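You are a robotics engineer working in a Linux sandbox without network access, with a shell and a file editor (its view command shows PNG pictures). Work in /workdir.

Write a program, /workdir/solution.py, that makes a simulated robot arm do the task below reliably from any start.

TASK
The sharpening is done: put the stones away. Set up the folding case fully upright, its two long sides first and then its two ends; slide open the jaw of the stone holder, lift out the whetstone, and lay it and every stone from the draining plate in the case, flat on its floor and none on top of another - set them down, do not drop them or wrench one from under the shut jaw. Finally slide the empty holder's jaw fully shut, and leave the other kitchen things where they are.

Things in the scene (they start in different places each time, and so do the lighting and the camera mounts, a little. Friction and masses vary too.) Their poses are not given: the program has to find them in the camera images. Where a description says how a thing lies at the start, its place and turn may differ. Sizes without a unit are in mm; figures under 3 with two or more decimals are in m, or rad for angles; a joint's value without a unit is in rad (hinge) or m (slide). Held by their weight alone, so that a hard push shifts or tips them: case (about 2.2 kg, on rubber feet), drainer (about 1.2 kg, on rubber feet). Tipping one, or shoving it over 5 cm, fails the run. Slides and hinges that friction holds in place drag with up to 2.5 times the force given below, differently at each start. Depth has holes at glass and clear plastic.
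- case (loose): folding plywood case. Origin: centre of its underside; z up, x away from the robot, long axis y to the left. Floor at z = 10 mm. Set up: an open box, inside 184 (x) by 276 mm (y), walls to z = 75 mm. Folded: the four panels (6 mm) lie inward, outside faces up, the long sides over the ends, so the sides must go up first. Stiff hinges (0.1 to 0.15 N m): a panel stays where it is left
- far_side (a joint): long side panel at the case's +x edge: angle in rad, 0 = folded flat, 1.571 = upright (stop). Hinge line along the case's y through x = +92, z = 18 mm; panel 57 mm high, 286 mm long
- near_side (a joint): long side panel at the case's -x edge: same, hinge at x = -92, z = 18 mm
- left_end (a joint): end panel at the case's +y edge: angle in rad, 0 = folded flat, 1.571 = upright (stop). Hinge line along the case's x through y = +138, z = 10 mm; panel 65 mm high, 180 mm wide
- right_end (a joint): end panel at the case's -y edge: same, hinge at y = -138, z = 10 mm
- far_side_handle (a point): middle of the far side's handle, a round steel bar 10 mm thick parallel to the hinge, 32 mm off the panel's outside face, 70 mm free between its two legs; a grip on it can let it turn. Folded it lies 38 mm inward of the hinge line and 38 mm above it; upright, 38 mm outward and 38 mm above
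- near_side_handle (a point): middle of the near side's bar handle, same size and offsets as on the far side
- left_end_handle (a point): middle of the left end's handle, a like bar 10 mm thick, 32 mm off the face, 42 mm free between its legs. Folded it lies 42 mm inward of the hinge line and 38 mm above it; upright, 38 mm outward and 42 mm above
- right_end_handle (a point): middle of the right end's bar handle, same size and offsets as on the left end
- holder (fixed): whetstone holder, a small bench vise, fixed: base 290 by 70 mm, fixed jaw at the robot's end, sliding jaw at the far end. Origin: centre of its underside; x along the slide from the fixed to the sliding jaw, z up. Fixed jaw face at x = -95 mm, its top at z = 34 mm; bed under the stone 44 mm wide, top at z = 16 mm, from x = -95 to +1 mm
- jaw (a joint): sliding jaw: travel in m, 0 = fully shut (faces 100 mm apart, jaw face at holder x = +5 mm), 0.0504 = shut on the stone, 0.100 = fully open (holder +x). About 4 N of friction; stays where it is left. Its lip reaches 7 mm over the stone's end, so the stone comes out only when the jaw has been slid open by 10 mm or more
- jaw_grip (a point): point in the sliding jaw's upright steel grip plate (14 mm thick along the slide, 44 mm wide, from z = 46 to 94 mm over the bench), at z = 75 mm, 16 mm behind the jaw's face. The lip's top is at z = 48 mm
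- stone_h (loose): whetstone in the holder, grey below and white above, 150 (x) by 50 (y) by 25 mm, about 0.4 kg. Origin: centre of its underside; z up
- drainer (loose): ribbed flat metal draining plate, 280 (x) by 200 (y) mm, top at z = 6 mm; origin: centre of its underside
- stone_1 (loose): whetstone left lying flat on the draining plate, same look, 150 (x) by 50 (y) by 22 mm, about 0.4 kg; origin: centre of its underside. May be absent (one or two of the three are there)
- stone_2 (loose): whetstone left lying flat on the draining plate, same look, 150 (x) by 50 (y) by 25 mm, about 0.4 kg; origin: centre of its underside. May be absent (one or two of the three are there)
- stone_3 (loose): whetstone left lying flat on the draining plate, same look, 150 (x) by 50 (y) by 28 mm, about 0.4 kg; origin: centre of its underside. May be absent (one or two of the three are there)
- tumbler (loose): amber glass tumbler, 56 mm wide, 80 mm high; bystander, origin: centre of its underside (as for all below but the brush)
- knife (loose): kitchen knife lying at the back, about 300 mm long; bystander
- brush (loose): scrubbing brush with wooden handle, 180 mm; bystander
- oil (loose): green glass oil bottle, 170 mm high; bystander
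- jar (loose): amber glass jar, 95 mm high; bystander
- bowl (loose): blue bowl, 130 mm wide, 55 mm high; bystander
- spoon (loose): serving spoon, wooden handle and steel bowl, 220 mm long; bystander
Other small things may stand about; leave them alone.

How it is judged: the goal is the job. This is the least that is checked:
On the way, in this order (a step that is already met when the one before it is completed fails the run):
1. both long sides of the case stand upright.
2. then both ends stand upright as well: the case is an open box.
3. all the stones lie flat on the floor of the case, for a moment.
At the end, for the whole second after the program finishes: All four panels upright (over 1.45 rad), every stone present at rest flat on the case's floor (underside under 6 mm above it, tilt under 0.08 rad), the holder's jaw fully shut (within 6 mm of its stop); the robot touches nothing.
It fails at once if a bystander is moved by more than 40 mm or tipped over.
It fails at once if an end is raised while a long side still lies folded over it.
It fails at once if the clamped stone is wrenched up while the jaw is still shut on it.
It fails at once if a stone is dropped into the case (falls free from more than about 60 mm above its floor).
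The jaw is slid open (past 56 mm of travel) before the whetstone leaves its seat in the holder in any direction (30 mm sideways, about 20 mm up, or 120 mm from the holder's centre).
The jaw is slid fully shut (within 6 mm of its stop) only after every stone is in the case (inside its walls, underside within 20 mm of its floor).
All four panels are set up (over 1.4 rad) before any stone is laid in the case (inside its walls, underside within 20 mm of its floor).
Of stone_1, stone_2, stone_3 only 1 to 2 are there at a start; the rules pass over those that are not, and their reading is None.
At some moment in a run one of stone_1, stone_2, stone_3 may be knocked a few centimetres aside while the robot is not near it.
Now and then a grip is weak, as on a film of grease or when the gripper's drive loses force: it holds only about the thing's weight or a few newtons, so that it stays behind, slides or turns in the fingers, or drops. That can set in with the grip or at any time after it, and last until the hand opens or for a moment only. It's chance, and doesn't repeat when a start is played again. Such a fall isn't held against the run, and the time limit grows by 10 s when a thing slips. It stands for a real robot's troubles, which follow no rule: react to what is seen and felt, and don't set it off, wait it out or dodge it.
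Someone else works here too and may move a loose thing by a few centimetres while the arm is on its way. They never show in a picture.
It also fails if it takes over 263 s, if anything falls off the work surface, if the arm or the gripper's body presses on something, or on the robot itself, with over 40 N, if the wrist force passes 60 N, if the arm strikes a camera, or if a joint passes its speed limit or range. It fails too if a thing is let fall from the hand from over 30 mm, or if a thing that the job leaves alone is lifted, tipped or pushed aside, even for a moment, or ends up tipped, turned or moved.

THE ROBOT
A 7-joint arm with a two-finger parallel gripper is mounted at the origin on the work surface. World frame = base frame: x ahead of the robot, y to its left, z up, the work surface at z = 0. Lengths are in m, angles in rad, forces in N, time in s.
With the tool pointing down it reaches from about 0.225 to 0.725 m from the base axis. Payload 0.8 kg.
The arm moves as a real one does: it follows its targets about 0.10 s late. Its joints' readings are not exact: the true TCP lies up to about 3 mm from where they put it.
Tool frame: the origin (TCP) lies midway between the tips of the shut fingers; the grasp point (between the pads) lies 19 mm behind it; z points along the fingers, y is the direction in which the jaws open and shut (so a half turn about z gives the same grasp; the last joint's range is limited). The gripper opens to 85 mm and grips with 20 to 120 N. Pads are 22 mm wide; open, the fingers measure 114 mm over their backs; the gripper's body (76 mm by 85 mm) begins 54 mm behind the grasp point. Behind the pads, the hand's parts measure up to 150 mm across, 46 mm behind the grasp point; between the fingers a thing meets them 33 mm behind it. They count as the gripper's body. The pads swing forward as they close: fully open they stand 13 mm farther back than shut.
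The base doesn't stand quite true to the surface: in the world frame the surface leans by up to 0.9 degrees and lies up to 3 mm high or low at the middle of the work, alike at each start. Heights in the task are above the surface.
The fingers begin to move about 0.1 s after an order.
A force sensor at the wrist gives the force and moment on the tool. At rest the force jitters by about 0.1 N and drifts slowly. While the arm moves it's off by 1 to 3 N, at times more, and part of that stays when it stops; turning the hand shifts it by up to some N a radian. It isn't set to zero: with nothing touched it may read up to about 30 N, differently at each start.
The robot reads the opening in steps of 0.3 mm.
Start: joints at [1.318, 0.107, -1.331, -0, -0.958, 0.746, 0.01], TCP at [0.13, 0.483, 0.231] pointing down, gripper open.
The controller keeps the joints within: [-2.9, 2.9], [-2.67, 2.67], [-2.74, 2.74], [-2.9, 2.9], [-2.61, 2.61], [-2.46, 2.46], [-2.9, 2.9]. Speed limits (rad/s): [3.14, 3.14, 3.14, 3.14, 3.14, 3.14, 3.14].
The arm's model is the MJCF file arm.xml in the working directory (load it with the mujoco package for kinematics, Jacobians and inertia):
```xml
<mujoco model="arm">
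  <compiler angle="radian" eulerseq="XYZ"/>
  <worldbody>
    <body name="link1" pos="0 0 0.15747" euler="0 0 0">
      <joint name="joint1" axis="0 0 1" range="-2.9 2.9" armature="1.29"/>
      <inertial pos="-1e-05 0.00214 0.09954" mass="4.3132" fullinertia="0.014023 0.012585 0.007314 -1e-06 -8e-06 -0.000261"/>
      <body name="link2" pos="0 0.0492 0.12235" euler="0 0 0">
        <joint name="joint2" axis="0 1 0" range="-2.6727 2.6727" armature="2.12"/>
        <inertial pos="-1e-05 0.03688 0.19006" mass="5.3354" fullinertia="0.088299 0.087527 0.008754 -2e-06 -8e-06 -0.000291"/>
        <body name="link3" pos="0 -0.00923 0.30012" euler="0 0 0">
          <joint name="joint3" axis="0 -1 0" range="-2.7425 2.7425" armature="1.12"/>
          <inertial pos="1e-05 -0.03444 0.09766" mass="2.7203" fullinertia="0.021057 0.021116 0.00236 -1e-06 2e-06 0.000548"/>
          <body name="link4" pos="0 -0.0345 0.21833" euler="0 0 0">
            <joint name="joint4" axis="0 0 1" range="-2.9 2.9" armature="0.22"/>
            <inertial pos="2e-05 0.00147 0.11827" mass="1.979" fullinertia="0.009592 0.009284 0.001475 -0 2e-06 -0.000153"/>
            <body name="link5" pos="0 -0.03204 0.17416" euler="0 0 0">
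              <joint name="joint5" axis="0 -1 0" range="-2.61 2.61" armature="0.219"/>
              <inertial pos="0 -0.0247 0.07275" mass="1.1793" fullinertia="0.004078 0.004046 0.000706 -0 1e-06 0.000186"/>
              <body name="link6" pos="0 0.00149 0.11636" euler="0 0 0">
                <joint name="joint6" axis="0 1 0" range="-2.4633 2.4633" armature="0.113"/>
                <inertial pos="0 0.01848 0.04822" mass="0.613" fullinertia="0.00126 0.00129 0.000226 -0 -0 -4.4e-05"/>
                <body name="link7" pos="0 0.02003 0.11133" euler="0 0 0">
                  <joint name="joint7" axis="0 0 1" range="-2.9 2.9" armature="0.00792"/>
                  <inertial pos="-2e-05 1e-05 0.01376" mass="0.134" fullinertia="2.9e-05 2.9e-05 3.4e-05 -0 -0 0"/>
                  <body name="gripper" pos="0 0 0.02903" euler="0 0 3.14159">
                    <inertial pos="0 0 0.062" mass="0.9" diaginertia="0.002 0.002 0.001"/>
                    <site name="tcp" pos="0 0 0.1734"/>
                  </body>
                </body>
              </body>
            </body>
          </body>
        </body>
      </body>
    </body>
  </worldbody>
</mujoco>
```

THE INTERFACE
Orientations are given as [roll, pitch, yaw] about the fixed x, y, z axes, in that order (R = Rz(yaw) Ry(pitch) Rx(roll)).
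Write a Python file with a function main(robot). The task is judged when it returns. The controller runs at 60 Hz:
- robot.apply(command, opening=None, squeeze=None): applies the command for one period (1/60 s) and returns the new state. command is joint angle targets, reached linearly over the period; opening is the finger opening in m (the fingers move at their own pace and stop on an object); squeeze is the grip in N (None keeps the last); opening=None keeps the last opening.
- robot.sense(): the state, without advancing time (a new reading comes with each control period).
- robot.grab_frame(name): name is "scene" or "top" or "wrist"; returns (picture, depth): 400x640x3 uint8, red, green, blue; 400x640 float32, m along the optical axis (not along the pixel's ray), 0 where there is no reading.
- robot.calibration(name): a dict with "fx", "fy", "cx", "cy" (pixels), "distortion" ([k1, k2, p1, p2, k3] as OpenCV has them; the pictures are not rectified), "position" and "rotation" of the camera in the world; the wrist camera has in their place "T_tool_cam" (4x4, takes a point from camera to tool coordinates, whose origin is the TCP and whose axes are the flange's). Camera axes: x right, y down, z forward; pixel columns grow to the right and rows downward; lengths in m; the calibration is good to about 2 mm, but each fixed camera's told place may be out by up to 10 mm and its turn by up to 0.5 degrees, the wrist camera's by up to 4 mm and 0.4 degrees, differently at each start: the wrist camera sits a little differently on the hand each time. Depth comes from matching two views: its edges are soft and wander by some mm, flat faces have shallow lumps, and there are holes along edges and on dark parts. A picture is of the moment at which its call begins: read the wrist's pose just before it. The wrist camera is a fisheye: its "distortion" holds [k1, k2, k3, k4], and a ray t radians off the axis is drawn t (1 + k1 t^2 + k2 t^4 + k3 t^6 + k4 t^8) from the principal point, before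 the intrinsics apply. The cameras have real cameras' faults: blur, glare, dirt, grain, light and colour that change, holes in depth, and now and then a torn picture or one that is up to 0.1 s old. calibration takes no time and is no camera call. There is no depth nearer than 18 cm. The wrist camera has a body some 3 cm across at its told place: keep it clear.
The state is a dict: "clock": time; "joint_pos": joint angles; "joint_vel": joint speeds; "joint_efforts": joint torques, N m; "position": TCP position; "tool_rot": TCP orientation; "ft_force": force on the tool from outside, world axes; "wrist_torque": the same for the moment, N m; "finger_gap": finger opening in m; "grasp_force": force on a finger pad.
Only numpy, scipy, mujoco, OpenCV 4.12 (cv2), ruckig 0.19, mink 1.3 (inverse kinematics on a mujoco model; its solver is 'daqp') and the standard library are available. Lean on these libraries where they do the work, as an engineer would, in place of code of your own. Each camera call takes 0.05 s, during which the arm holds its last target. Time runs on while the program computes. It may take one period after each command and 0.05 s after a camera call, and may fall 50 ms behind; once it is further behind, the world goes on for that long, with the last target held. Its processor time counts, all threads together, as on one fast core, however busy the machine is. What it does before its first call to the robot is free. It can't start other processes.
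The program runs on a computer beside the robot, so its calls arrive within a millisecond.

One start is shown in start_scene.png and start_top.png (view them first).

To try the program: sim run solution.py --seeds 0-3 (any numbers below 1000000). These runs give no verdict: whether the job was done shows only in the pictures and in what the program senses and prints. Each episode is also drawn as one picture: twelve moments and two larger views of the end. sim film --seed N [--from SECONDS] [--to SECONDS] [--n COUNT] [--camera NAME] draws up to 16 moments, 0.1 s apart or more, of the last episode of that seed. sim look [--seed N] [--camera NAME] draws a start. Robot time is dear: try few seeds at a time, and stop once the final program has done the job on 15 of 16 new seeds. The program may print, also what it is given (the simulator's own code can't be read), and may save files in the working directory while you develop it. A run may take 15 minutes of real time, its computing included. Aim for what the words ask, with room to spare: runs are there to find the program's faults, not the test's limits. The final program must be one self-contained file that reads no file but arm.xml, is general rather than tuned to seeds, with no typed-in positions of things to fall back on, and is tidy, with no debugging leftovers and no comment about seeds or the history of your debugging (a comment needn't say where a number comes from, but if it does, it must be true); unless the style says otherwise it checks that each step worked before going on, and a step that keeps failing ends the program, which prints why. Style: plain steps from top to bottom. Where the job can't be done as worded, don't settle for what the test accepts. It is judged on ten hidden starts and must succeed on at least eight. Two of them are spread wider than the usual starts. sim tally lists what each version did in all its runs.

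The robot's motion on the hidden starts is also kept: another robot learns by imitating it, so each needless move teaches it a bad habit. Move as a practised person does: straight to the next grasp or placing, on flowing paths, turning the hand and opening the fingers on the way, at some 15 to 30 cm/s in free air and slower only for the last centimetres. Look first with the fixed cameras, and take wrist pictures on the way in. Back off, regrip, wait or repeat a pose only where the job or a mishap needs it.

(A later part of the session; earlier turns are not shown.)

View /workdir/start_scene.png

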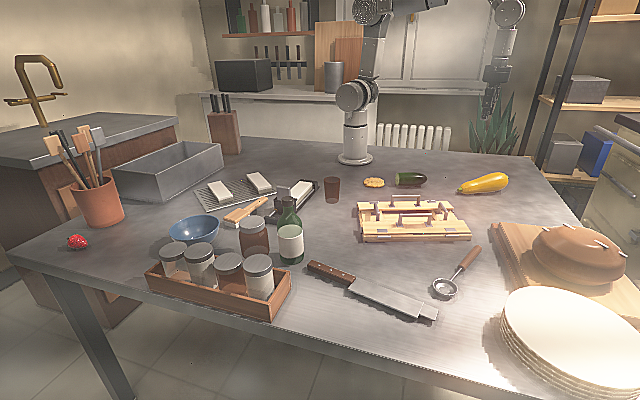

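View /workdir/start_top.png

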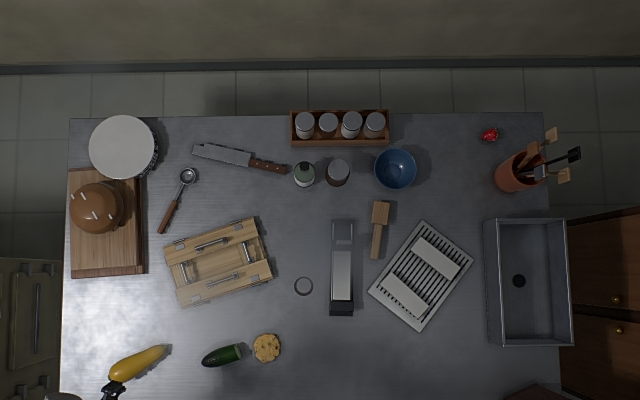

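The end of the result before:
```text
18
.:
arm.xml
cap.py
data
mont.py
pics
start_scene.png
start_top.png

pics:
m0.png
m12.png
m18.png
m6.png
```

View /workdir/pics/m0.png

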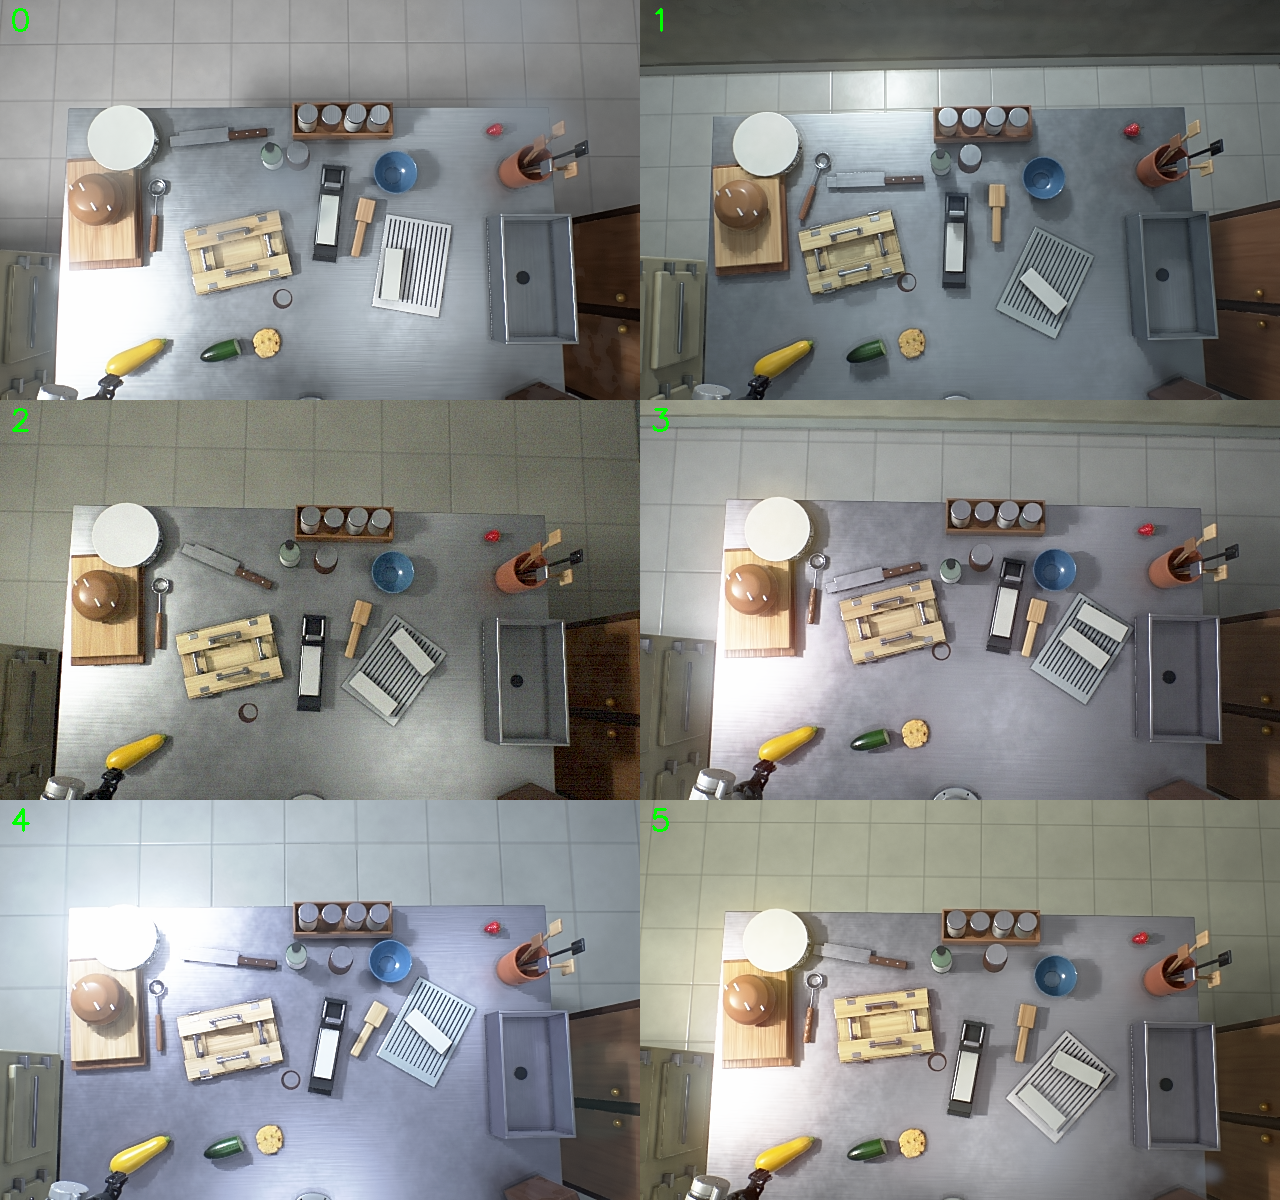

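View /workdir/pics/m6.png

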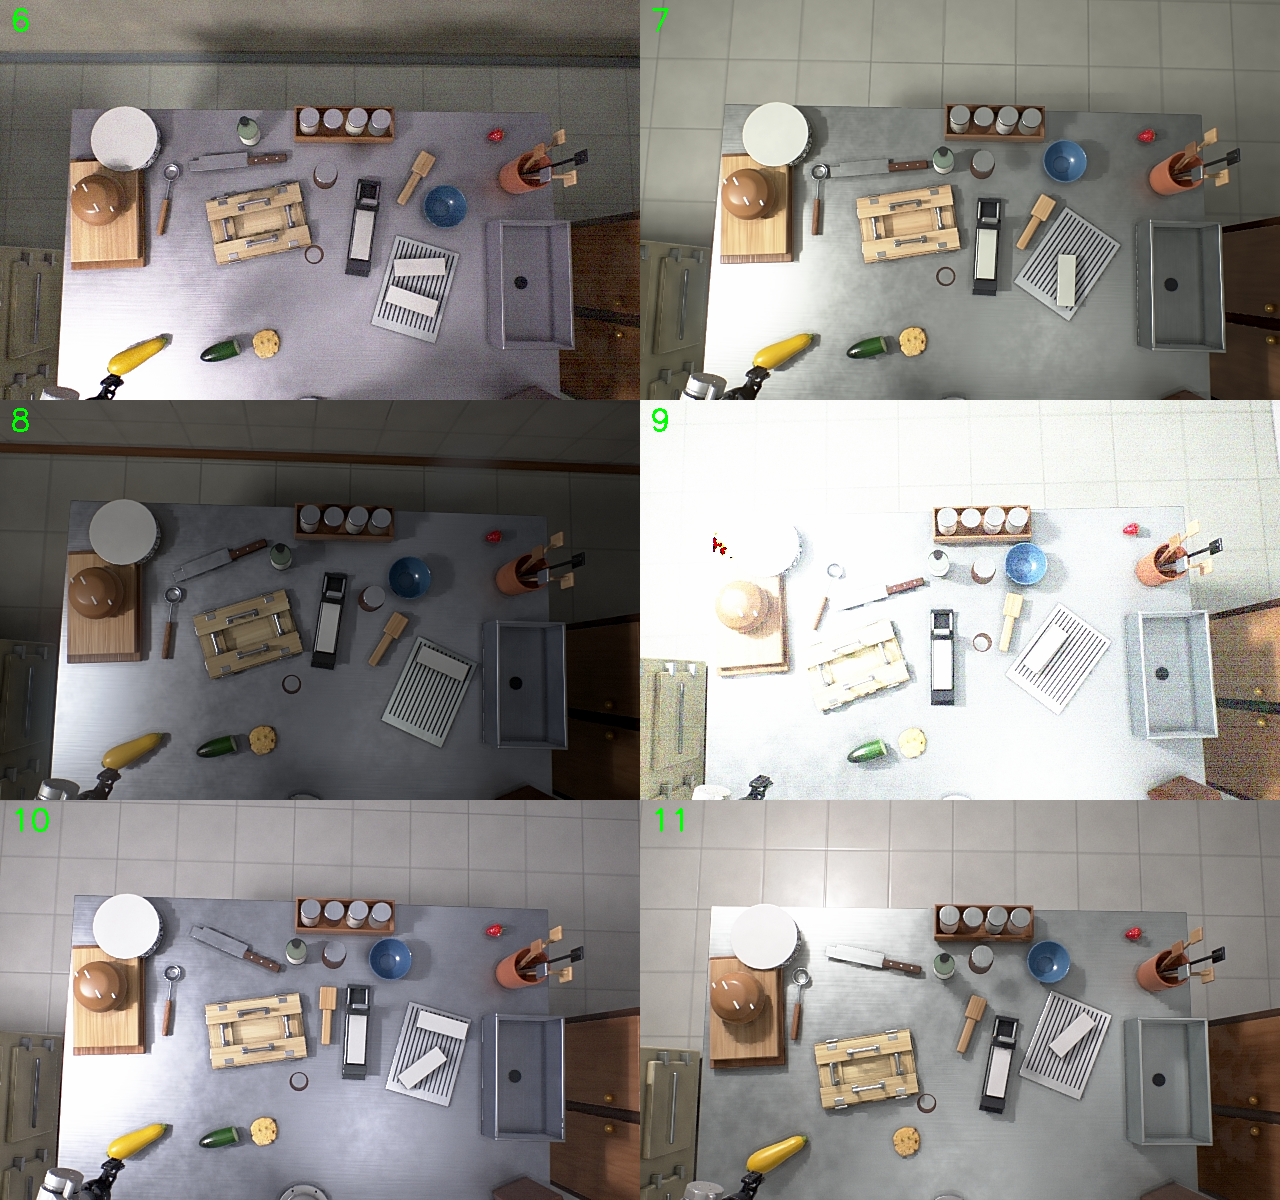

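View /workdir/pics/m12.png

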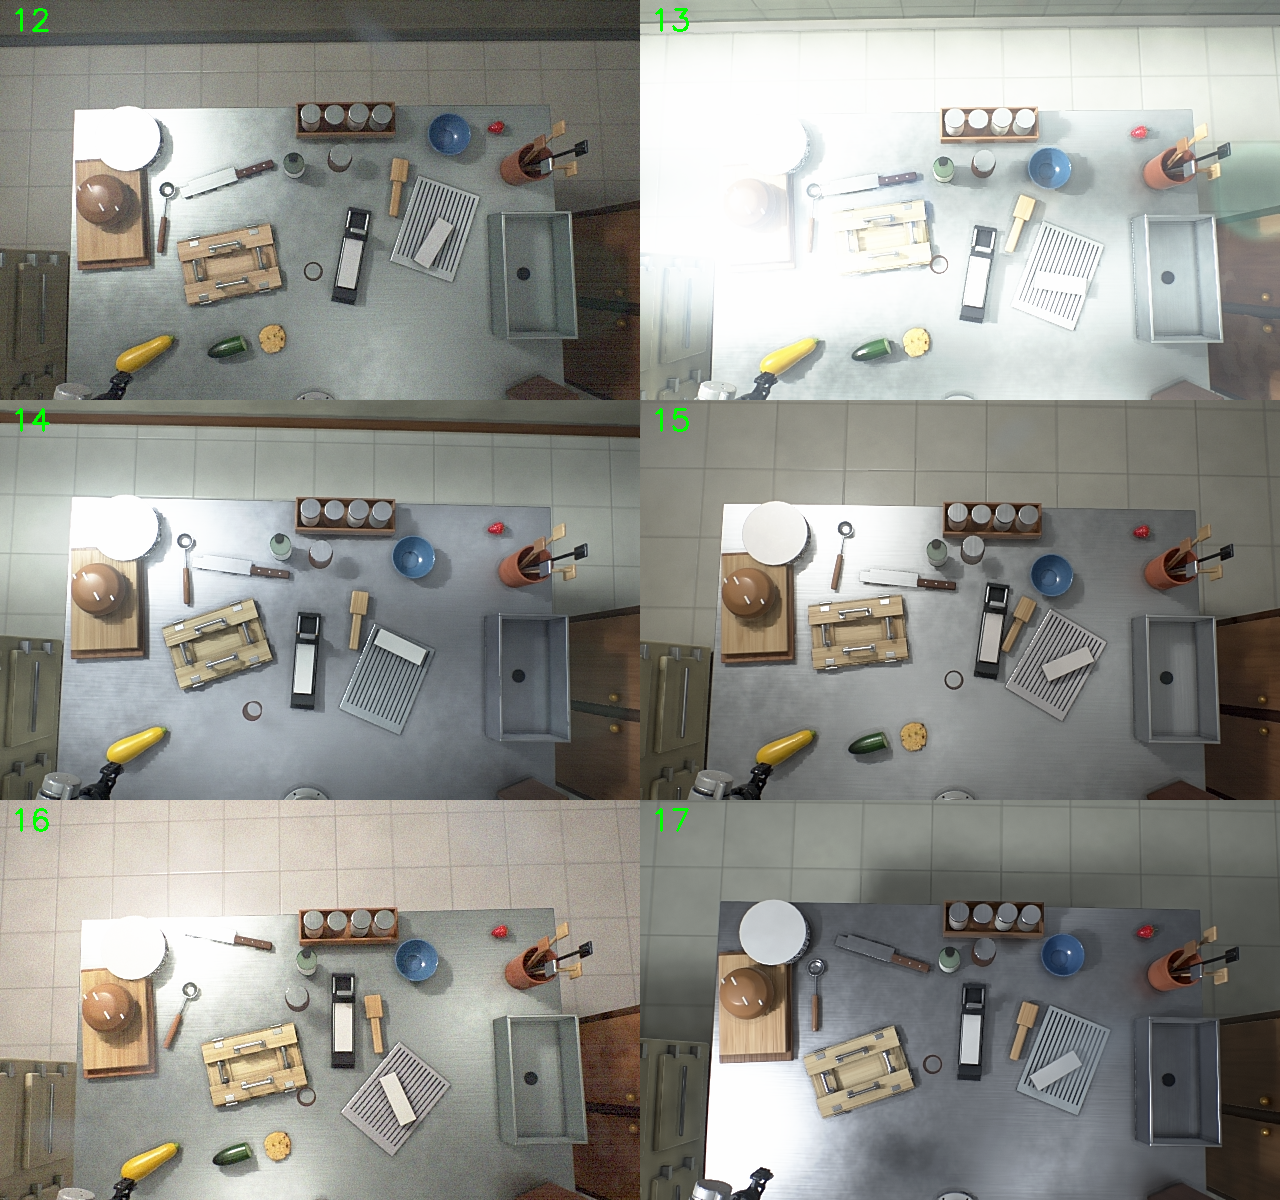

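```bash
cd /workdir; cat > viz.py <<'E'
import pickle, cv2, numpy as np
from scipy.spatial.transform import Rotation as Rot
def rays(cal):
    K=np.array([[cal['fx'],0,cal['cx']],[0,cal['fy'],cal['cy']],[0,0,1]])
    uv=np.stack(np.meshgrid(np.arange(640.),np.arange(400.)),-1).reshape(-1,1,2)
    if 'T_tool_cam' in cal: n=cv2.fisheye.undistortPoints(uv,K,np.array(cal['distortion']))
    else: n=cv2.undistortPoints(uv,K,np.array(cal['distortion']))
    return np.concatenate([n.reshape(400,640,2),np.ones((400,640,1))],-1)
def cloud(cal,dep):
    R=Rot.from_euler('xyz',cal['rotation']).as_matrix()
    return (rays(cal)*dep[...,None])@R.T+cal['position']
def col(z,lo=-0.01,hi=0.09,ok=None):
    im=cv2.applyColorMap((np.clip((z-lo)/(hi-lo),0,1)*255).astype(np.uint8),cv2.COLORMAP_TURBO)
    if ok is not None: im[~ok]=0
    return im
if __name__=='__main__':
    rows=[]
    for i in (1,9,13):
        d=pickle.load(open(f'data/s{i}.pkl','rb'))
        im,dep=d['top'][0]; P=cloud(d['top_cal'],dep)
        a=col(P[...,2],ok=dep>0)[130:370,140:500]; b=im[130:370,140:500,::-1]
        rows.append(cv2.resize(np.hstack([a,b]),None,fx=2,fy=2,interpolation=0))
    cv2.imwrite('pics/a.png',np.vstack(rows))
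    rows=[]
    for i in (1,9,13):
        d=pickle.load(open(f'data/s{i}.pkl','rb'))
        im,dep=d['scene'][0]; P=cloud(d['scene_cal'],dep)
        a=col(P[...,2],ok=dep>0)[130:330,150:510]; b=im[130:330,150:510,::-1]
        rows.append(cv2.resize(np.hstack([a,b]),None,fx=2,fy=2,interpolation=0))
    cv2.imwrite('pics/b.png',np.vstack(rows))
    im,dep=d['wrist'][0]; cv2.imwrite('pics/c.png',np.hstack([im[...,::-1],col(dep,0.2,0.5,dep>0)]))
E
python viz.py
```

View /workdir/pics/a.png

View /workdir/pics/b.png

View /workdir/pics/c.png

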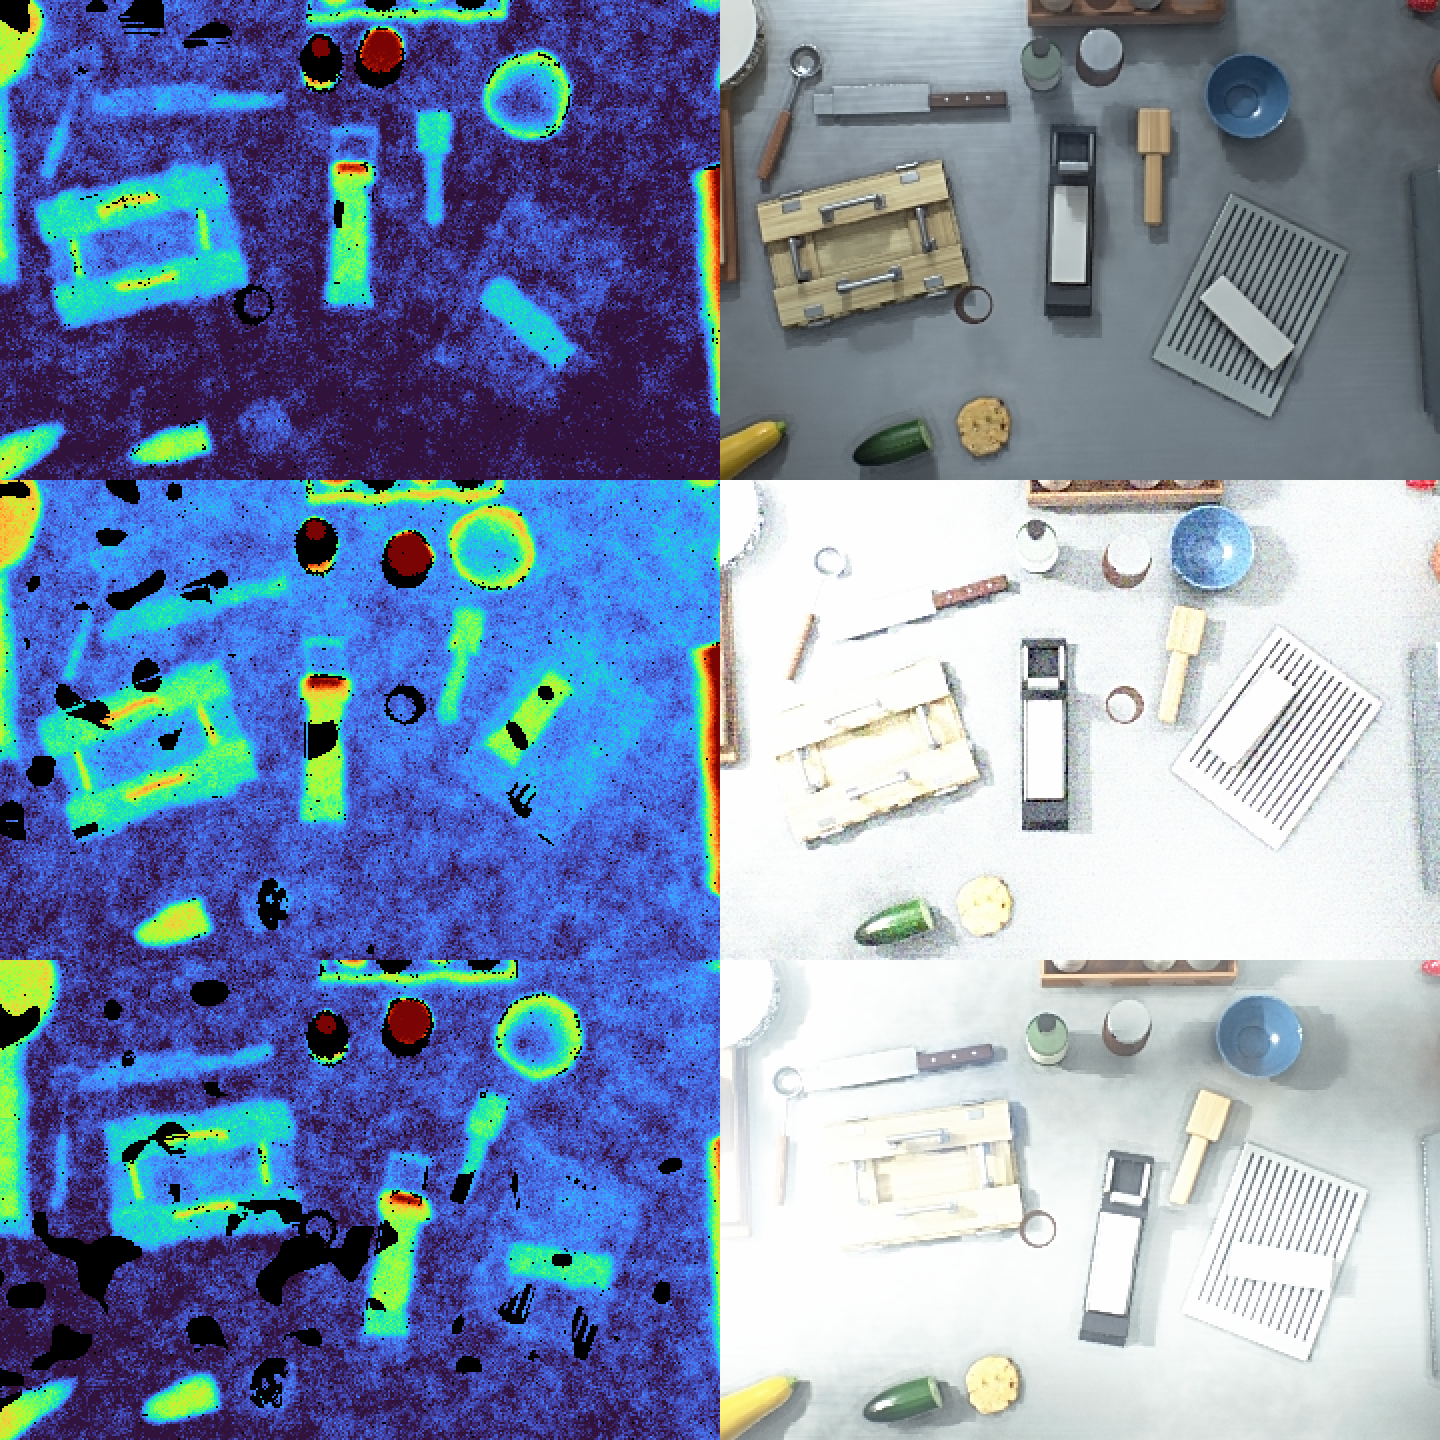

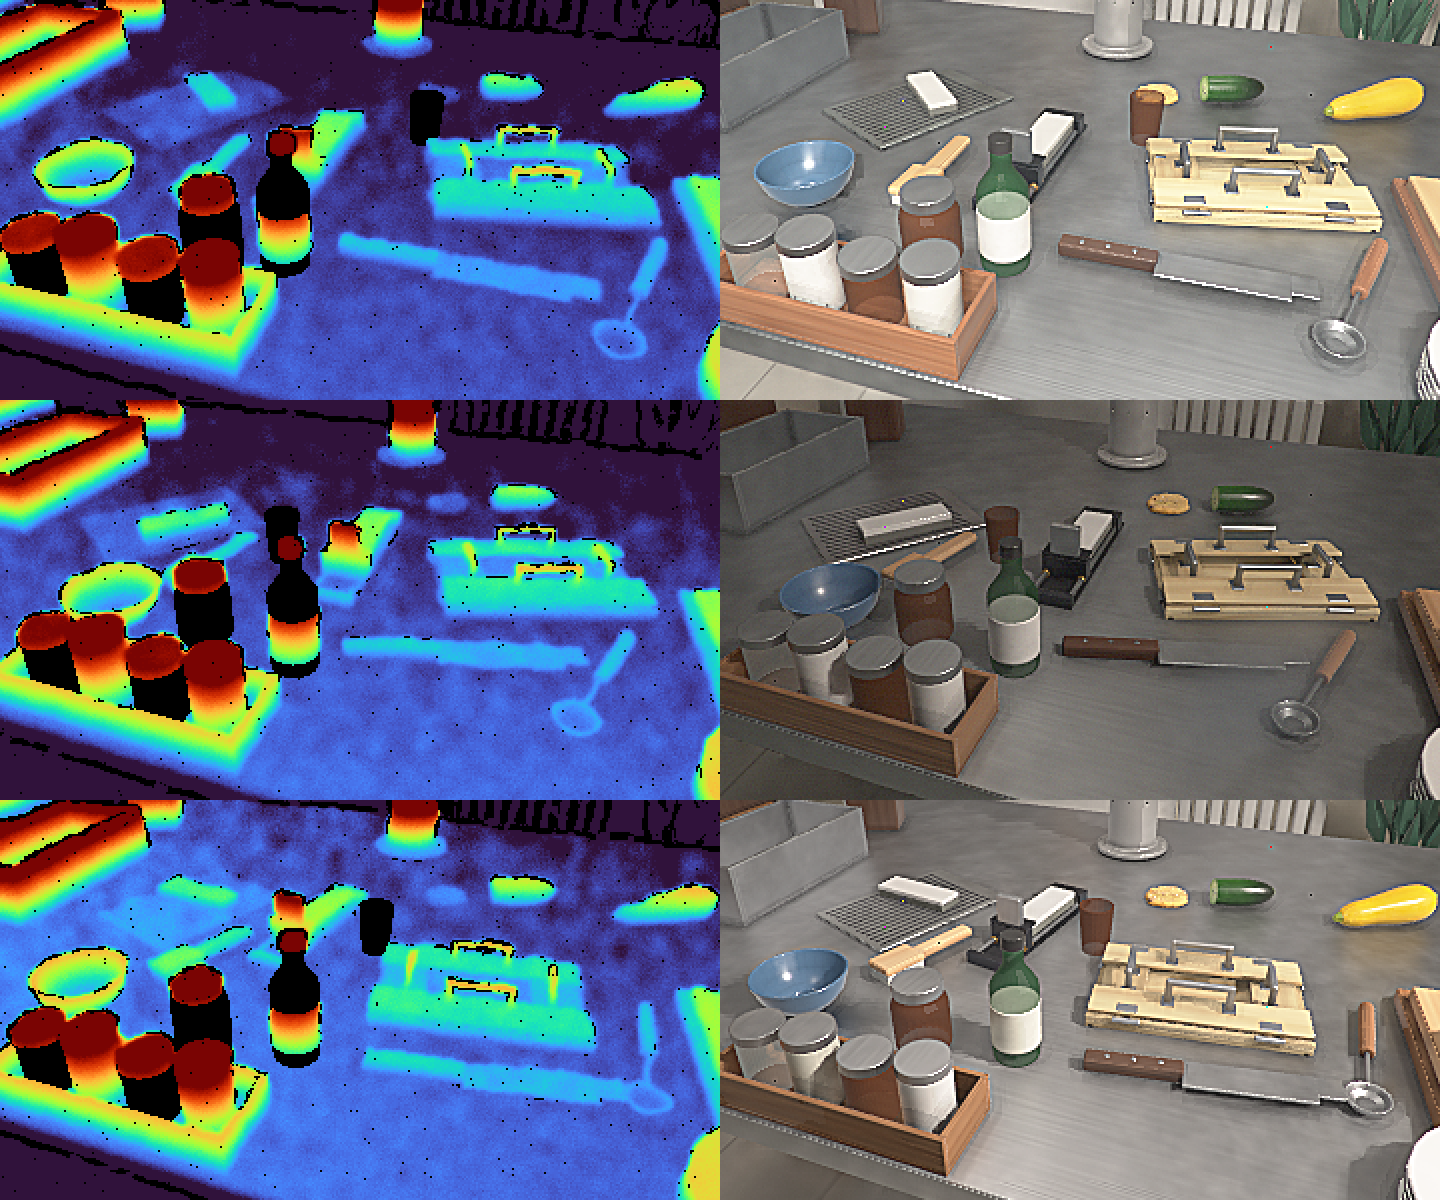

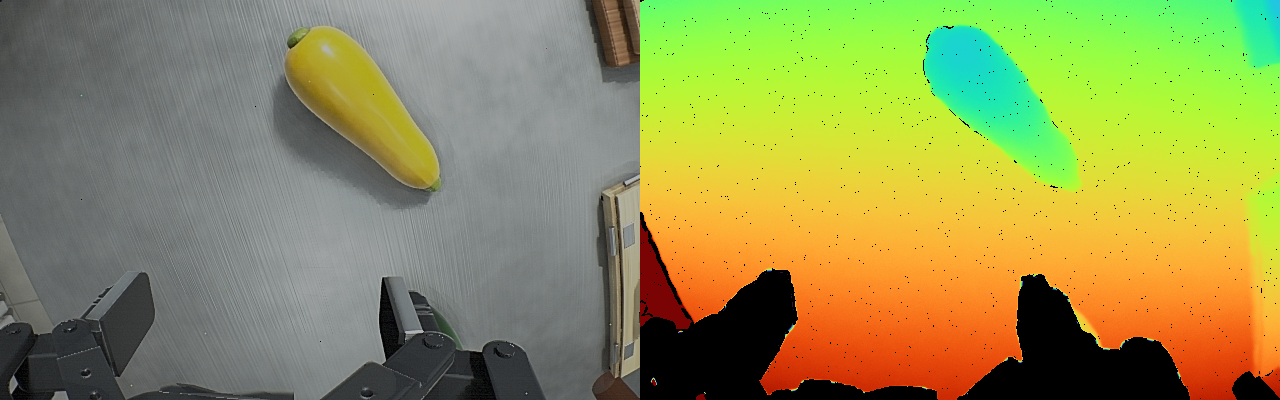

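```bash
cd /workdir; cat > p1.py <<'E'
import pickle, cv2, numpy as np, time
from viz import *
def plane(P):
    P=P[(P[:,0]>.15)&(P[:,0]<.8)&(abs(P[:,1])<.55)&(abs(P[:,2])<.05)]
    A=np.c_[P[:,:2],np.ones(len(P))]; c=np.array([0,0,np.median(P[:,2])])
    for t in (.015,.01,.006,.005,.004,.004):
        k=abs(A@c-P[:,2])<t; c=np.linalg.lstsq(A[k],P[k,2],rcond=None)[0]
    return c
G=.004;X0,Y0=.1,-.65;NX,NY=190,325
def hmap(P):
    i=((P[:,0]-X0)/G).round().astype(int); j=((P[:,1]-Y0)/G).round().astype(int)
    k=(i>=0)&(i<NX)&(j>=0)&(j<NY); f=i[k]*NY+j[k]
    n=np.bincount(f,minlength=NX*NY); s=np.bincount(f,P[k,2],NX*NY)
    return (s/np.maximum(n,1)).reshape(NX,NY).astype('f4'),(n>0).reshape(NX,NY).astype('f4')
if __name__=='__main__':
  ims=[]
  for s in range(20):
    d=pickle.load(open(f'data/s{s}.pkl','rb')); out=[]
    for n in ('top','scene'):
        P=np.concatenate([cloud(d[n+'_cal'],dep)[dep>0] for _,dep in d[n]]); c=plane(P[::7]); out.append((np.degrees(c[:2]).round(2),round((c@[.45,0,1])*1000,1)))
        P[:,2]-=P[:,:2]@c[:2]+c[2]
        if n=='top': H,W=hmap(P)
    print(s,out, [np.abs(d['top'][0][1]-d['top'][k][1])[(d['top'][0][1]>0)&(d['top'][k][1]>0)].mean() for k in (1,2)])
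    if s in (2,3,6,8,9,10,13,16): ims.append(cv2.resize(col(H,ok=W>0)[::-1,::-1],None,fx=2,fy=2,interpolation=0))
  cv2.imwrite('pics/a.png',np.vstack([np.hstack(ims[k:k+2]) for k in (0,2,4,6)]))
E
python p1.py
```

View /workdir/pics/a.png

```text
0 [(array([ 0.77, -0.21]), np.float64(8.1)), (array([0.46, 0.02]), np.float64(9.4))] [np.float32(0.0061056847), np.float32(0.006114316)]
1 [(array([0.66, 0.14]), np.float64(-7.5)), (array([ 0.87, -0.06]), np.float64(-7.2))] [np.float32(0.006196076), np.float32(0.006212146)]
2 [(array([ 1.08, -0.24]), np.float64(6.7)), (array([0.85, 0.15]), np.float64(-7.3))] [np.float32(0.006349097), np.float32(0.006329385)]
3 [(array([ 0.84, -0.66]), np.float64(8.9)), (array([ 0.94, -0.46]), np.float64(-3.7))] [np.float32(0.006208173), np.float32(0.0062109497)]
4 [(array([ 0.88, -0.31]), np.float64(-7.3)), (array([ 0.61, -0.58]), np.float64(3.4))] [np.float32(0.0063313227), np.float32(0.0062758178)]
5 [(array([ 0.68, -0.3 ]), np.float64(-7.0)), (array([ 0.55, -0.29]), np.float64(7.9))] [np.float32(0.006487177), np.float32(0.0065199714)]
6 [(array([ 0.94, -0.71]), np.float64(5.8)), (array([ 1.03, -0.29]), np.float64(-0.2))] [np.float32(0.0061172773), np.float32(0.0060935537)]
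7 [(array([ 1.27, -0.44]), np.float64(3.9)), (array([ 0.53, -0.22]), np.float64(1.1))] [np.float32(0.0061813537), np.float32(0.006206502)]
8 [(array([ 0.85, -0.42]), np.float64(6.3)), (array([ 1.07, -0.69]), np.float64(-5.4))] [np.float32(0.0060809744), np.float32(0.006050594)]
9 [(array([ 1.  , -0.38]), np.float64(2.3)), (array([0.93, 0.05]), np.float64(-4.8))] [np.float32(0.006454642), np.float32(0.0064854473)]
10 [(array([0.75, 0.02]), np.float64(-1.2)), (array([ 1.02, -0.1 ]), np.float64(-3.2))] [np.float32(0.006262703), np.float32(0.0062977946)]
11 [(array([ 1.09, -0.09]), np.float64(-7.9)), (array([ 1.17, -0.57]), np.float64(-8.3))] [np.float32(0.006308304), np.float32(0.0063355286)]
12 [(array([ 1.21, -0.31]), np.float64(4.1)), (array([ 1.07, -0.45]), np.float64(-3.0))] [np.float32(0.006291535), np.float32(0.006292846)]
13 [(array([ 0.48, -0.39]), np.float64(-3.9)), (array([ 0.63, -0.44]), np.float64(0.6))] [np.float32(0.006446454), np.float32(0.006491124)]
14 [(array([ 0.8 , -0.37]), np.float64(-0.7)), (array([0.88, 0.1 ]), np.float64(-6.0))] [np.float32(0.0062414245), np.float32(0.0062017147)]
15 [(array([ 0.6 , -0.17]), np.float64(0.1)), (array([0.9 , 0.03]), np.float64(-7.2))] [np.float32(0.006340502), np.float32(0.0063576405)]
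16 [(array([ 0.74, -0.67]), np.float64(-1.2)), (array([ 0.81, -0.01]), np.float64(-10.9))] [np.float32(0.0064743212), np.float32(0.0064967657)]
17 [(array([ 0.63, -0.14]), np.float64(-0.5)), (array([ 0.95, -0.34]), np.float64(-1.7))] [np.float32(0.0062071662), np.float32(0.0062356624)]
18 [(array([ 0.84, -0.04]), np.float64(-7.7)), (array([ 1.03, -0.1 ]), np.float64(-8.8))] [np.float32(0.006174942), np.float32(0.006128162)]
19 [(array([ 0.94, -0.19]), np.float64(-3.3)), (array([ 0.55, -0.32]), np.float64(2.0))] [np.float32(0.0063384622), np.float32(0.0063334983)]
```

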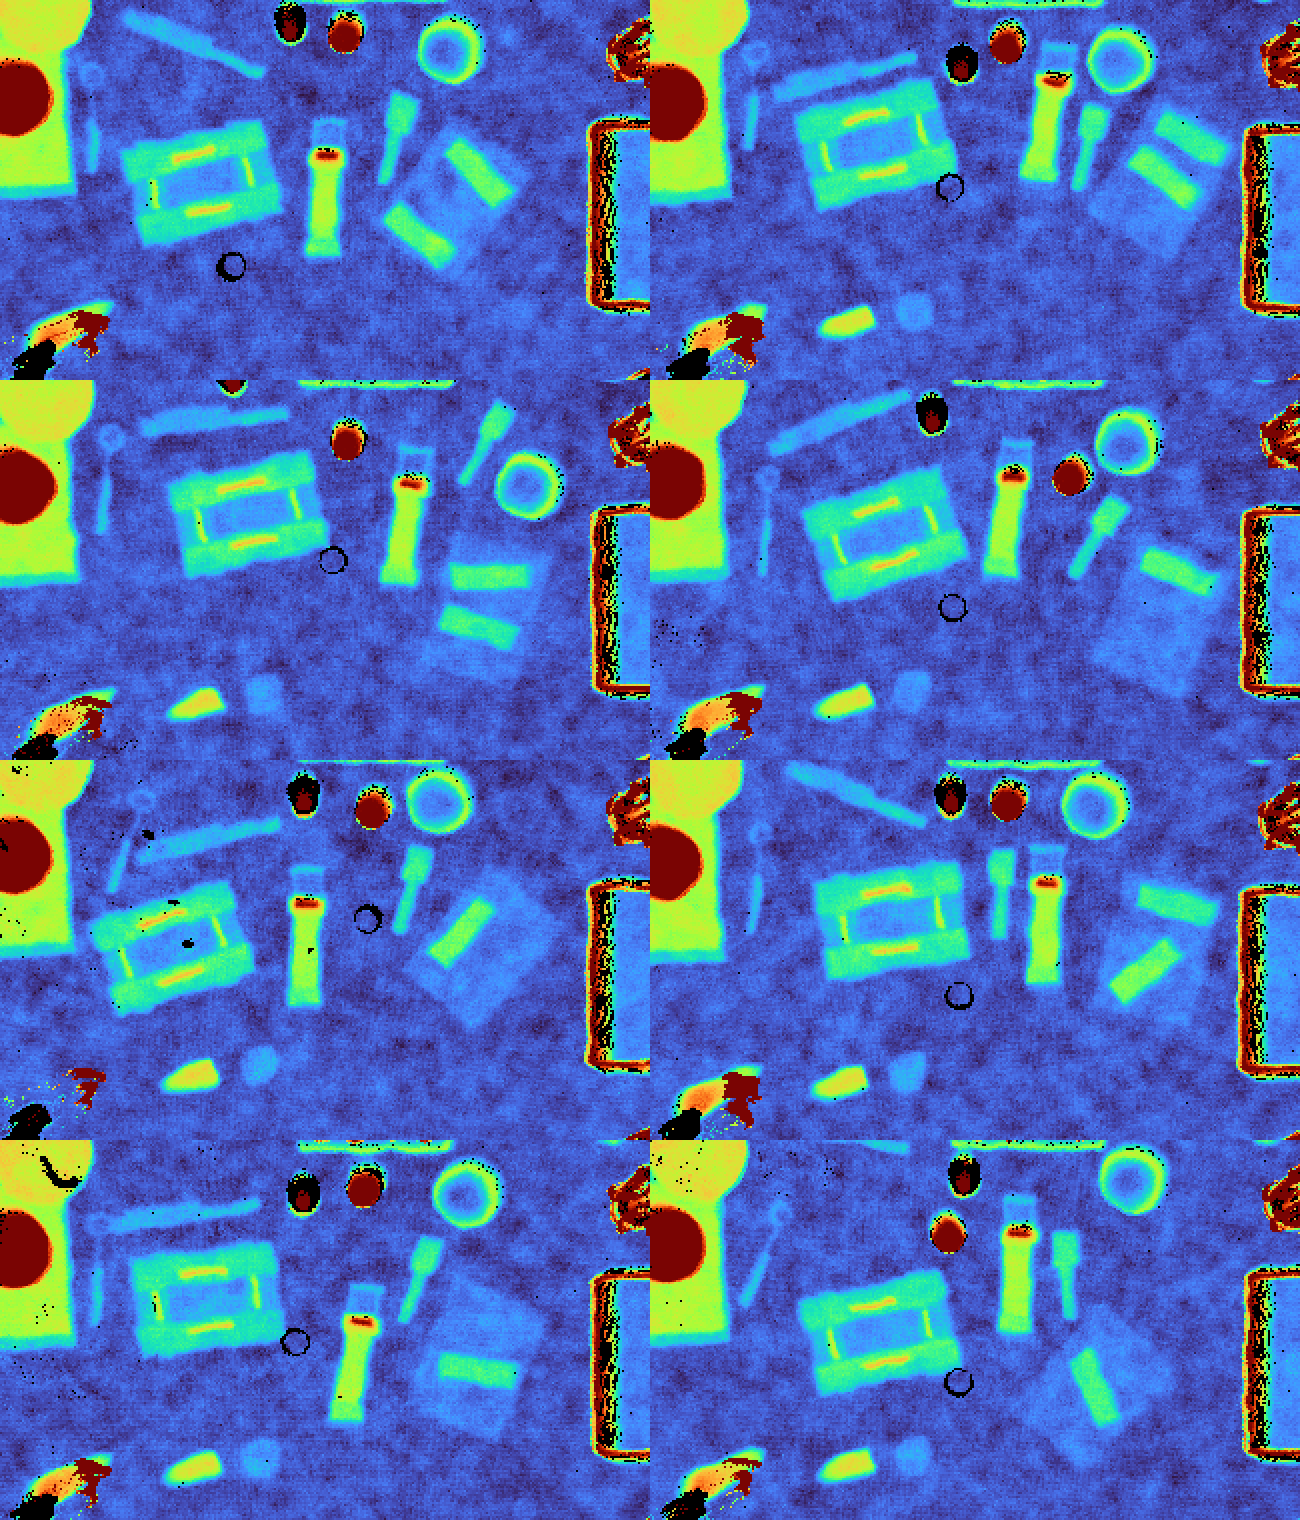

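```bash
cd /workdir; cat > p2.py <<'E'
from p1 import *
CASE=[(-98,98,-144,144,10),(-90,90,73,144,16),(-90,90,-144,-73,16),(35,98,-143,143,24),(-98,-35,-143,143,24),(49,59,-45,45,61),(-59,-49,-45,45,61),(-31,31,91,101,53),(-31,31,-101,-91,53)]
HOLD=[(-130,160,-35,35,10),(-125,-95,-35,35,34),(-95,55,-25,25,41),(50,85,-35,35,48),(64,78,-22,22,94)]
STONE=[(-75,75,-25,25,31)]
def match(H,W,boxes,ground,margin,yaws):
    b=np.array(boxes)*1e-3; lo=b[:,[0,2]].min(0)-margin; hi=b[:,[1,3]].max(0)+margin
    r=int(np.hypot(*np.maximum(-lo,hi))/G)+1; u,v=np.meshgrid(*[np.arange(-r,r+1)*G]*2,indexing='ij')
    pad=lambda a:cv2.copyMakeBorder(a,r,r,r,r,0)
    Hc=np.clip(H,0,.1); A,B,C=pad(W*Hc*Hc),pad(W*Hc),pad(W); res=[]
    for y in yaws:
        x_,y_=u*np.cos(y)+v*np.sin(y),-u*np.sin(y)+v*np.cos(y)
        T=np.full(u.shape,ground,'f4')
        for x0,x1,y0,y1,z in b: T[(x_>x0)&(x_<x1)&(y_>y0)&(y_<y1)]=z
        T=cv2.GaussianBlur(T,(0,0),1.2); M=((x_>lo[0])&(x_<hi[0])&(y_>lo[1])&(y_<hi[1])).astype('f4')
        cc=lambda a,t:cv2.matchTemplate(a,t,cv2.TM_CCORR)
        n=cc(C,M); e=(cc(A,M)-2*cc(B,M*T)+cc(C,M*T*T))/np.maximum(n,1); e[n<.7*M.sum()]=1; res.append(e)
    return np.array(res)
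def best(E,yaws):
    k,i,j=np.unravel_index(E.argmin(),E.shape); return np.array([X0+i*G,Y0+j*G,yaws[k]]),np.sqrt(E.min())
def survey(cal,deps):
    P=np.concatenate([cloud(cal,dep)[dep>0] for dep in deps]); c=plane(P[::7]); P[:,2]-=P[:,:2]@c[:2]+c[2]
    H,W=hmap(P); ya=np.radians(np.arange(-90,90,5))
    case=best(match(H,W,CASE,0,.016,ya),ya); hold=best(match(H,W,HOLD,0,.016,ya),ya)
    E=match(H,W,STONE,.006,.016,ya); st=[]
    for _ in range(4):
        p,e=best(E,ya); st.append((p,e)); i,j=int((p[0]-X0)/G),int((p[1]-Y0)/G); E[:,max(i-12,0):i+13,max(j-12,0):j+13]=1
    return case,hold,st
if __name__=='__main__':
  np.set_printoptions(precision=3,suppress=True)
  for s in range(20):
    d=pickle.load(open(f'data/s{s}.pkl','rb')); t=time.process_time()
    case,hold,st=survey(d['top_cal'],[x[1] for x in d['top']])
    print(s,*[f'{p} {e*1000:.1f}' for p,e in [case,hold]+st],round(time.process_time()-t,2))
E
python p2.py
cat > ex1.py <<'E'
import sys; sys.path.insert(0,'/workdir')
import numpy as np, mujoco, mink, pickle, time
from p2 import survey
from scipy.spatial.transform import Rotation as Rot
m=mujoco.MjModel.from_xml_path('arm.xml'); cfg=mink.Configuration(m)
ft=mink.FrameTask('tcp','site',1.,1.,lm_damping=1e-6); po=mink.PostureTask(m,cost=1e-3)
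def main(robot):
    s=robot.sense(); q0=np.array([1.318,0.107,-1.331,0,-0.958,0.746,0.01]); cfg.update(q0); log=[]; pics=[]
    deps=[robot.grab_frame('top')[1] for _ in range(3)]
    case,hold,st=survey(robot.calibration('top'),deps); print(robot.sense()['clock'],robot.sense()['joint_pos'])
    cur=np.array([.13,.483,.231,1.308]); T=cfg.get_transform_frame_to_world('tcp','site'); cur[:3]=T.translation()
    def go(g,T,look=True):
        nonlocal cur
        g=np.array(g); n=int(T*60)
        for k in range(1,n+25):
            u=min(k/n,1); p=cur+(g-cur)*(10*u**3-15*u**4+6*u**5)
            ft.set_target(mink.SE3.from_rotation_and_translation(mink.SO3.from_rpy_radians(np.pi,0,p[3]),p[:3]))
            qq=q0.copy(); qq[[0,6]]=cfg.q[[0,6]]; po.set_target(qq)
            for _ in range(2): cfg.integrate_inplace(mink.solve_ik(cfg,[ft,po],1/60,'daqp',1e-8),1/60)
            s=robot.apply(cfg.q.copy(),opening=op); log.append((p,cfg.q.copy(),s))
        cur=g
        if look: pics.append((robot.sense(),robot.grab_frame('wrist')))
    op=.036
    c=case[0]; R=np.array([[np.cos(c[2]),-np.sin(c[2])],[np.sin(c[2]),np.cos(c[2])]]); at=lambda x,y:c[:2]+R@[x,y]
    go([*at(-.054,0),.12,c[2]+np.pi/2],2.5)
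    go([*at(.054,0),.11,c[2]+np.pi/2],1)
    go([*at(0,.096),.11,c[2]],1.5)
    op=0.
    go([*at(0,-.096),.11,c[2]],1.2)
    h=hold[0]; op=.064
    go([*at(0,-.096),.16,c[2]],.6)
    go([h[0]+.07*np.cos(h[2]),h[1]+.07*np.sin(h[2]),.15,h[2]],1.5)
    go([h[0]-.02*np.cos(h[2]),h[1]-.02*np.sin(h[2]),.12,h[2]],1.)
    p=st[0][0]
    go([p[0],p[1],.12,p[2]],2.)
    pickle.dump(dict(log=log,pics=pics,cal=robot.calibration('wrist'),case=case,hold=hold,st=st),open(f'data/ex_{time.time():.0f}.pkl','wb'))
E
sim run ex1.py --seeds 3; ls data pics
```

```text
0 [0.508 0.214 0.175] 5.0 [ 0.624 -0.058 -0.087] 5.8 [ 0.436 -0.238 -0.087] 3.9 [ 0.448  0.202 -1.396] 9.1 [ 0.46   0.134 -1.396] 9.3 [ 0.432  0.266 -1.309] 9.3 1.34
1 [0.5   0.322 0.175] 5.6 [ 0.532  0.006 -0.087] 4.7 [ 0.372 -0.258  0.785] 3.1 [ 0.424  0.378 -1.309] 9.3 [ 0.44   0.31  -1.396] 9.7 [0.504 0.21  0.262] 9.8 1.01
2 [0.492 0.246 0.262] 4.3 [ 0.476 -0.002 -0.087] 4.7 [ 0.388 -0.19   0.873] 3.8 [ 0.512 -0.31   0.698] 4.3 [ 0.432  0.23  -1.309] 9.4 [ 0.572  0.19  -1.309] 9.5 1.18
3 [0.568 0.198 0.262] 4.5 [ 0.624 -0.146 -0.175] 5.2 [ 0.504 -0.382  0.873] 3.3 [ 0.58  -0.434  1.047] 3.6 [ 0.628  0.218 -1.309] 9.1 [ 0.616  0.278 -1.309] 9.1 1.27
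4 [0.532 0.246 0.175] 5.5 [ 0.508 -0.05  -0.175] 5.0 [ 0.548 -0.354  0.785] 3.6 [0.496 0.35  0.087] 10.2 [0.572 0.142 0.175] 10.7 [0.548 0.35  0.   ] 10.7 1.28
5 [0.58  0.226 0.175] 5.5 [ 0.452 -0.03  -0.175] 3.9 [ 0.34  -0.254  0.785] 3.0 [ 0.452 -0.358  1.047] 4.0 [ 0.644  0.234 -1.396] 9.3 [0.616 0.118 0.087] 10.0 1.39
6 [0.588 0.154 0.262] 5.2 [ 0.58  -0.166 -0.175] 5.1 [ 0.464 -0.33  -1.571] 3.5 [ 0.364 -0.31   1.309] 3.9 [ 0.544  0.07  -1.396] 9.9 [ 0.632  0.234 -1.309] 9.9 1.14
7 [0.58  0.15  0.175] 3.9 [ 0.52  -0.086  0.   ] 5.4 [ 0.428 -0.322 -0.087] 4.1 [ 0.52   0.13  -1.396] 9.1 [ 0.504  0.206 -1.396] 9.4 [ 0.656  0.094 -1.309] 9.4 1.17
8 [0.548 0.178 0.349] 4.1 [ 0.596 -0.07  -0.175] 5.4 [ 0.472 -0.41   1.134] 3.4 [ 0.608  0.198 -1.222] 9.1 [ 0.632  0.134 -1.222] 9.4 [ 0.588  0.262 -1.309] 9.4 1.13
9 [0.484 0.302 0.262] 5.9 [0.496 0.038 0.   ] 5.5 [ 0.516 -0.278 -0.698] 3.8 [0.44  0.038 0.   ] 9.8 [ 0.564  0.254 -1.309] 9.8 [ 0.4    0.35  -1.222] 9.9 1.11
10 [0.536 0.166 0.175] 5.3 [ 0.54  -0.142  0.   ] 5.1 [ 0.568 -0.402  1.309] 3.7 [ 0.436 -0.342 -0.873] 5.0 [ 0.484  0.086 -1.484] 9.4 [ 0.46   0.222 -1.309] 9.6 1.11
11 [0.448 0.258 0.175] 3.7 [ 0.464 -0.142 -0.175] 4.5 [ 0.552 -0.362 -0.785] 3.4 [ 0.512  0.27  -1.396] 9.0 [ 0.528  0.202 -1.309] 9.1 [ 0.504  0.338 -1.484] 9.2 1.38
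12 [0.468 0.262 0.175] 4.7 [ 0.488 -0.106 -0.175] 4.6 [ 0.524 -0.354 -0.524] 3.4 [ 0.528  0.278 -1.396] 9.1 [ 0.52   0.342 -1.396] 9.3 [ 0.544  0.21  -1.309] 9.3 1.33
13 [0.54  0.234 0.087] 4.3 [ 0.424 -0.062 -0.175] 4.3 [ 0.396 -0.306  1.396] 2.9 [ 0.476  0.222 -1.396] 9.1 [0.544 0.342 0.175] 9.1 [ 0.464  0.294 -1.396] 9.2 1.25
14 [0.496 0.286 0.349] 4.2 [ 0.452  0.018 -0.087] 5.7 [ 0.496 -0.266  1.134] 4.2 [ 0.436  0.266 -1.309] 9.6 [0.552 0.194 0.175] 9.7 [ 0.456  0.202 -1.309] 9.8 1.37
15 [0.544 0.31  0.087] 5.5 [ 0.552 -0.098 -0.087] 5.4 [ 0.456 -0.326 -1.134] 3.0 [ 0.48   0.306 -1.571] 8.9 [ 0.488  0.234 -1.484] 9.3 [ 0.472  0.37  -1.396] 9.7 1.31
16 [0.472 0.186 0.175] 5.0 [ 0.6   -0.086 -0.087] 5.3 [ 0.36  -0.242  0.436] 3.6 [ 0.52   0.27  -1.396] 9.2 [ 0.548  0.138 -1.309] 9.3 [ 0.528  0.218 -1.396] 9.7 1.22
17 [0.416 0.306 0.349] 4.3 [ 0.54 -0.03  0.  ] 5.0 [ 0.432 -0.282 -1.047] 4.7 [ 0.476  0.33  -1.222] 9.3 [0.364 0.406 0.349] 9.3 [ 0.456  0.39  -1.222] 9.6 1.35
18 [0.468 0.274 0.175] 5.5 [ 0.64  -0.034 -0.087] 5.2 [ 0.56  -0.31  -0.611] 3.5 [ 0.54   0.214 -1.396] 9.2 [ 0.52   0.35  -1.484] 9.4 [ 0.58 -0.03  0.  ] 10.2 1.42
19 [0.424 0.302 0.175] 4.4 [ 0.612  0.018 -0.087] 5.0 [ 0.48  -0.258 -0.873] 3.3 [0.388 0.406 0.087] 9.3 [ 0.372  0.222 -1.484] 9.4 [ 0.48   0.378 -1.571] 9.4 1.39
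seed 3: ran (16.95 s, 0.6 s of it while the program computed)
  peaks (forces smoothed over 0.04 s; joint_speed as a share of its limit): {'wrist_N': 1.27, 'joint_speed': 0.68}; upsets: ['case was moved 25 mm at 2.2 s']
  printed:
    0.75 [ 1.31788990e+00  1.16197074e-01 -1.34267327e+00  1.28883995e-03
     -9.61115940e-01  7.46182630e-01  1.01008846e-02]
seed 3 drawn, picture: /workdir/pics/film_21_3.png
1 run
data:
ex_1799219339.pkl
s0.pkl
s1.pkl
s10.pkl
s11.pkl
s12.pkl
s13.pkl
s14.pkl
s15.pkl
s16.pkl
s17.pkl
s18.pkl
s19.pkl
s2.pkl
s3.pkl
s4.pkl
s5.pkl
s6.pkl
s7.pkl
s8.pkl
s9.pkl

pics:
a.png
b.png
c.png
film_21_3.png
m0.png
m12.png
m18.png
m6.png
```

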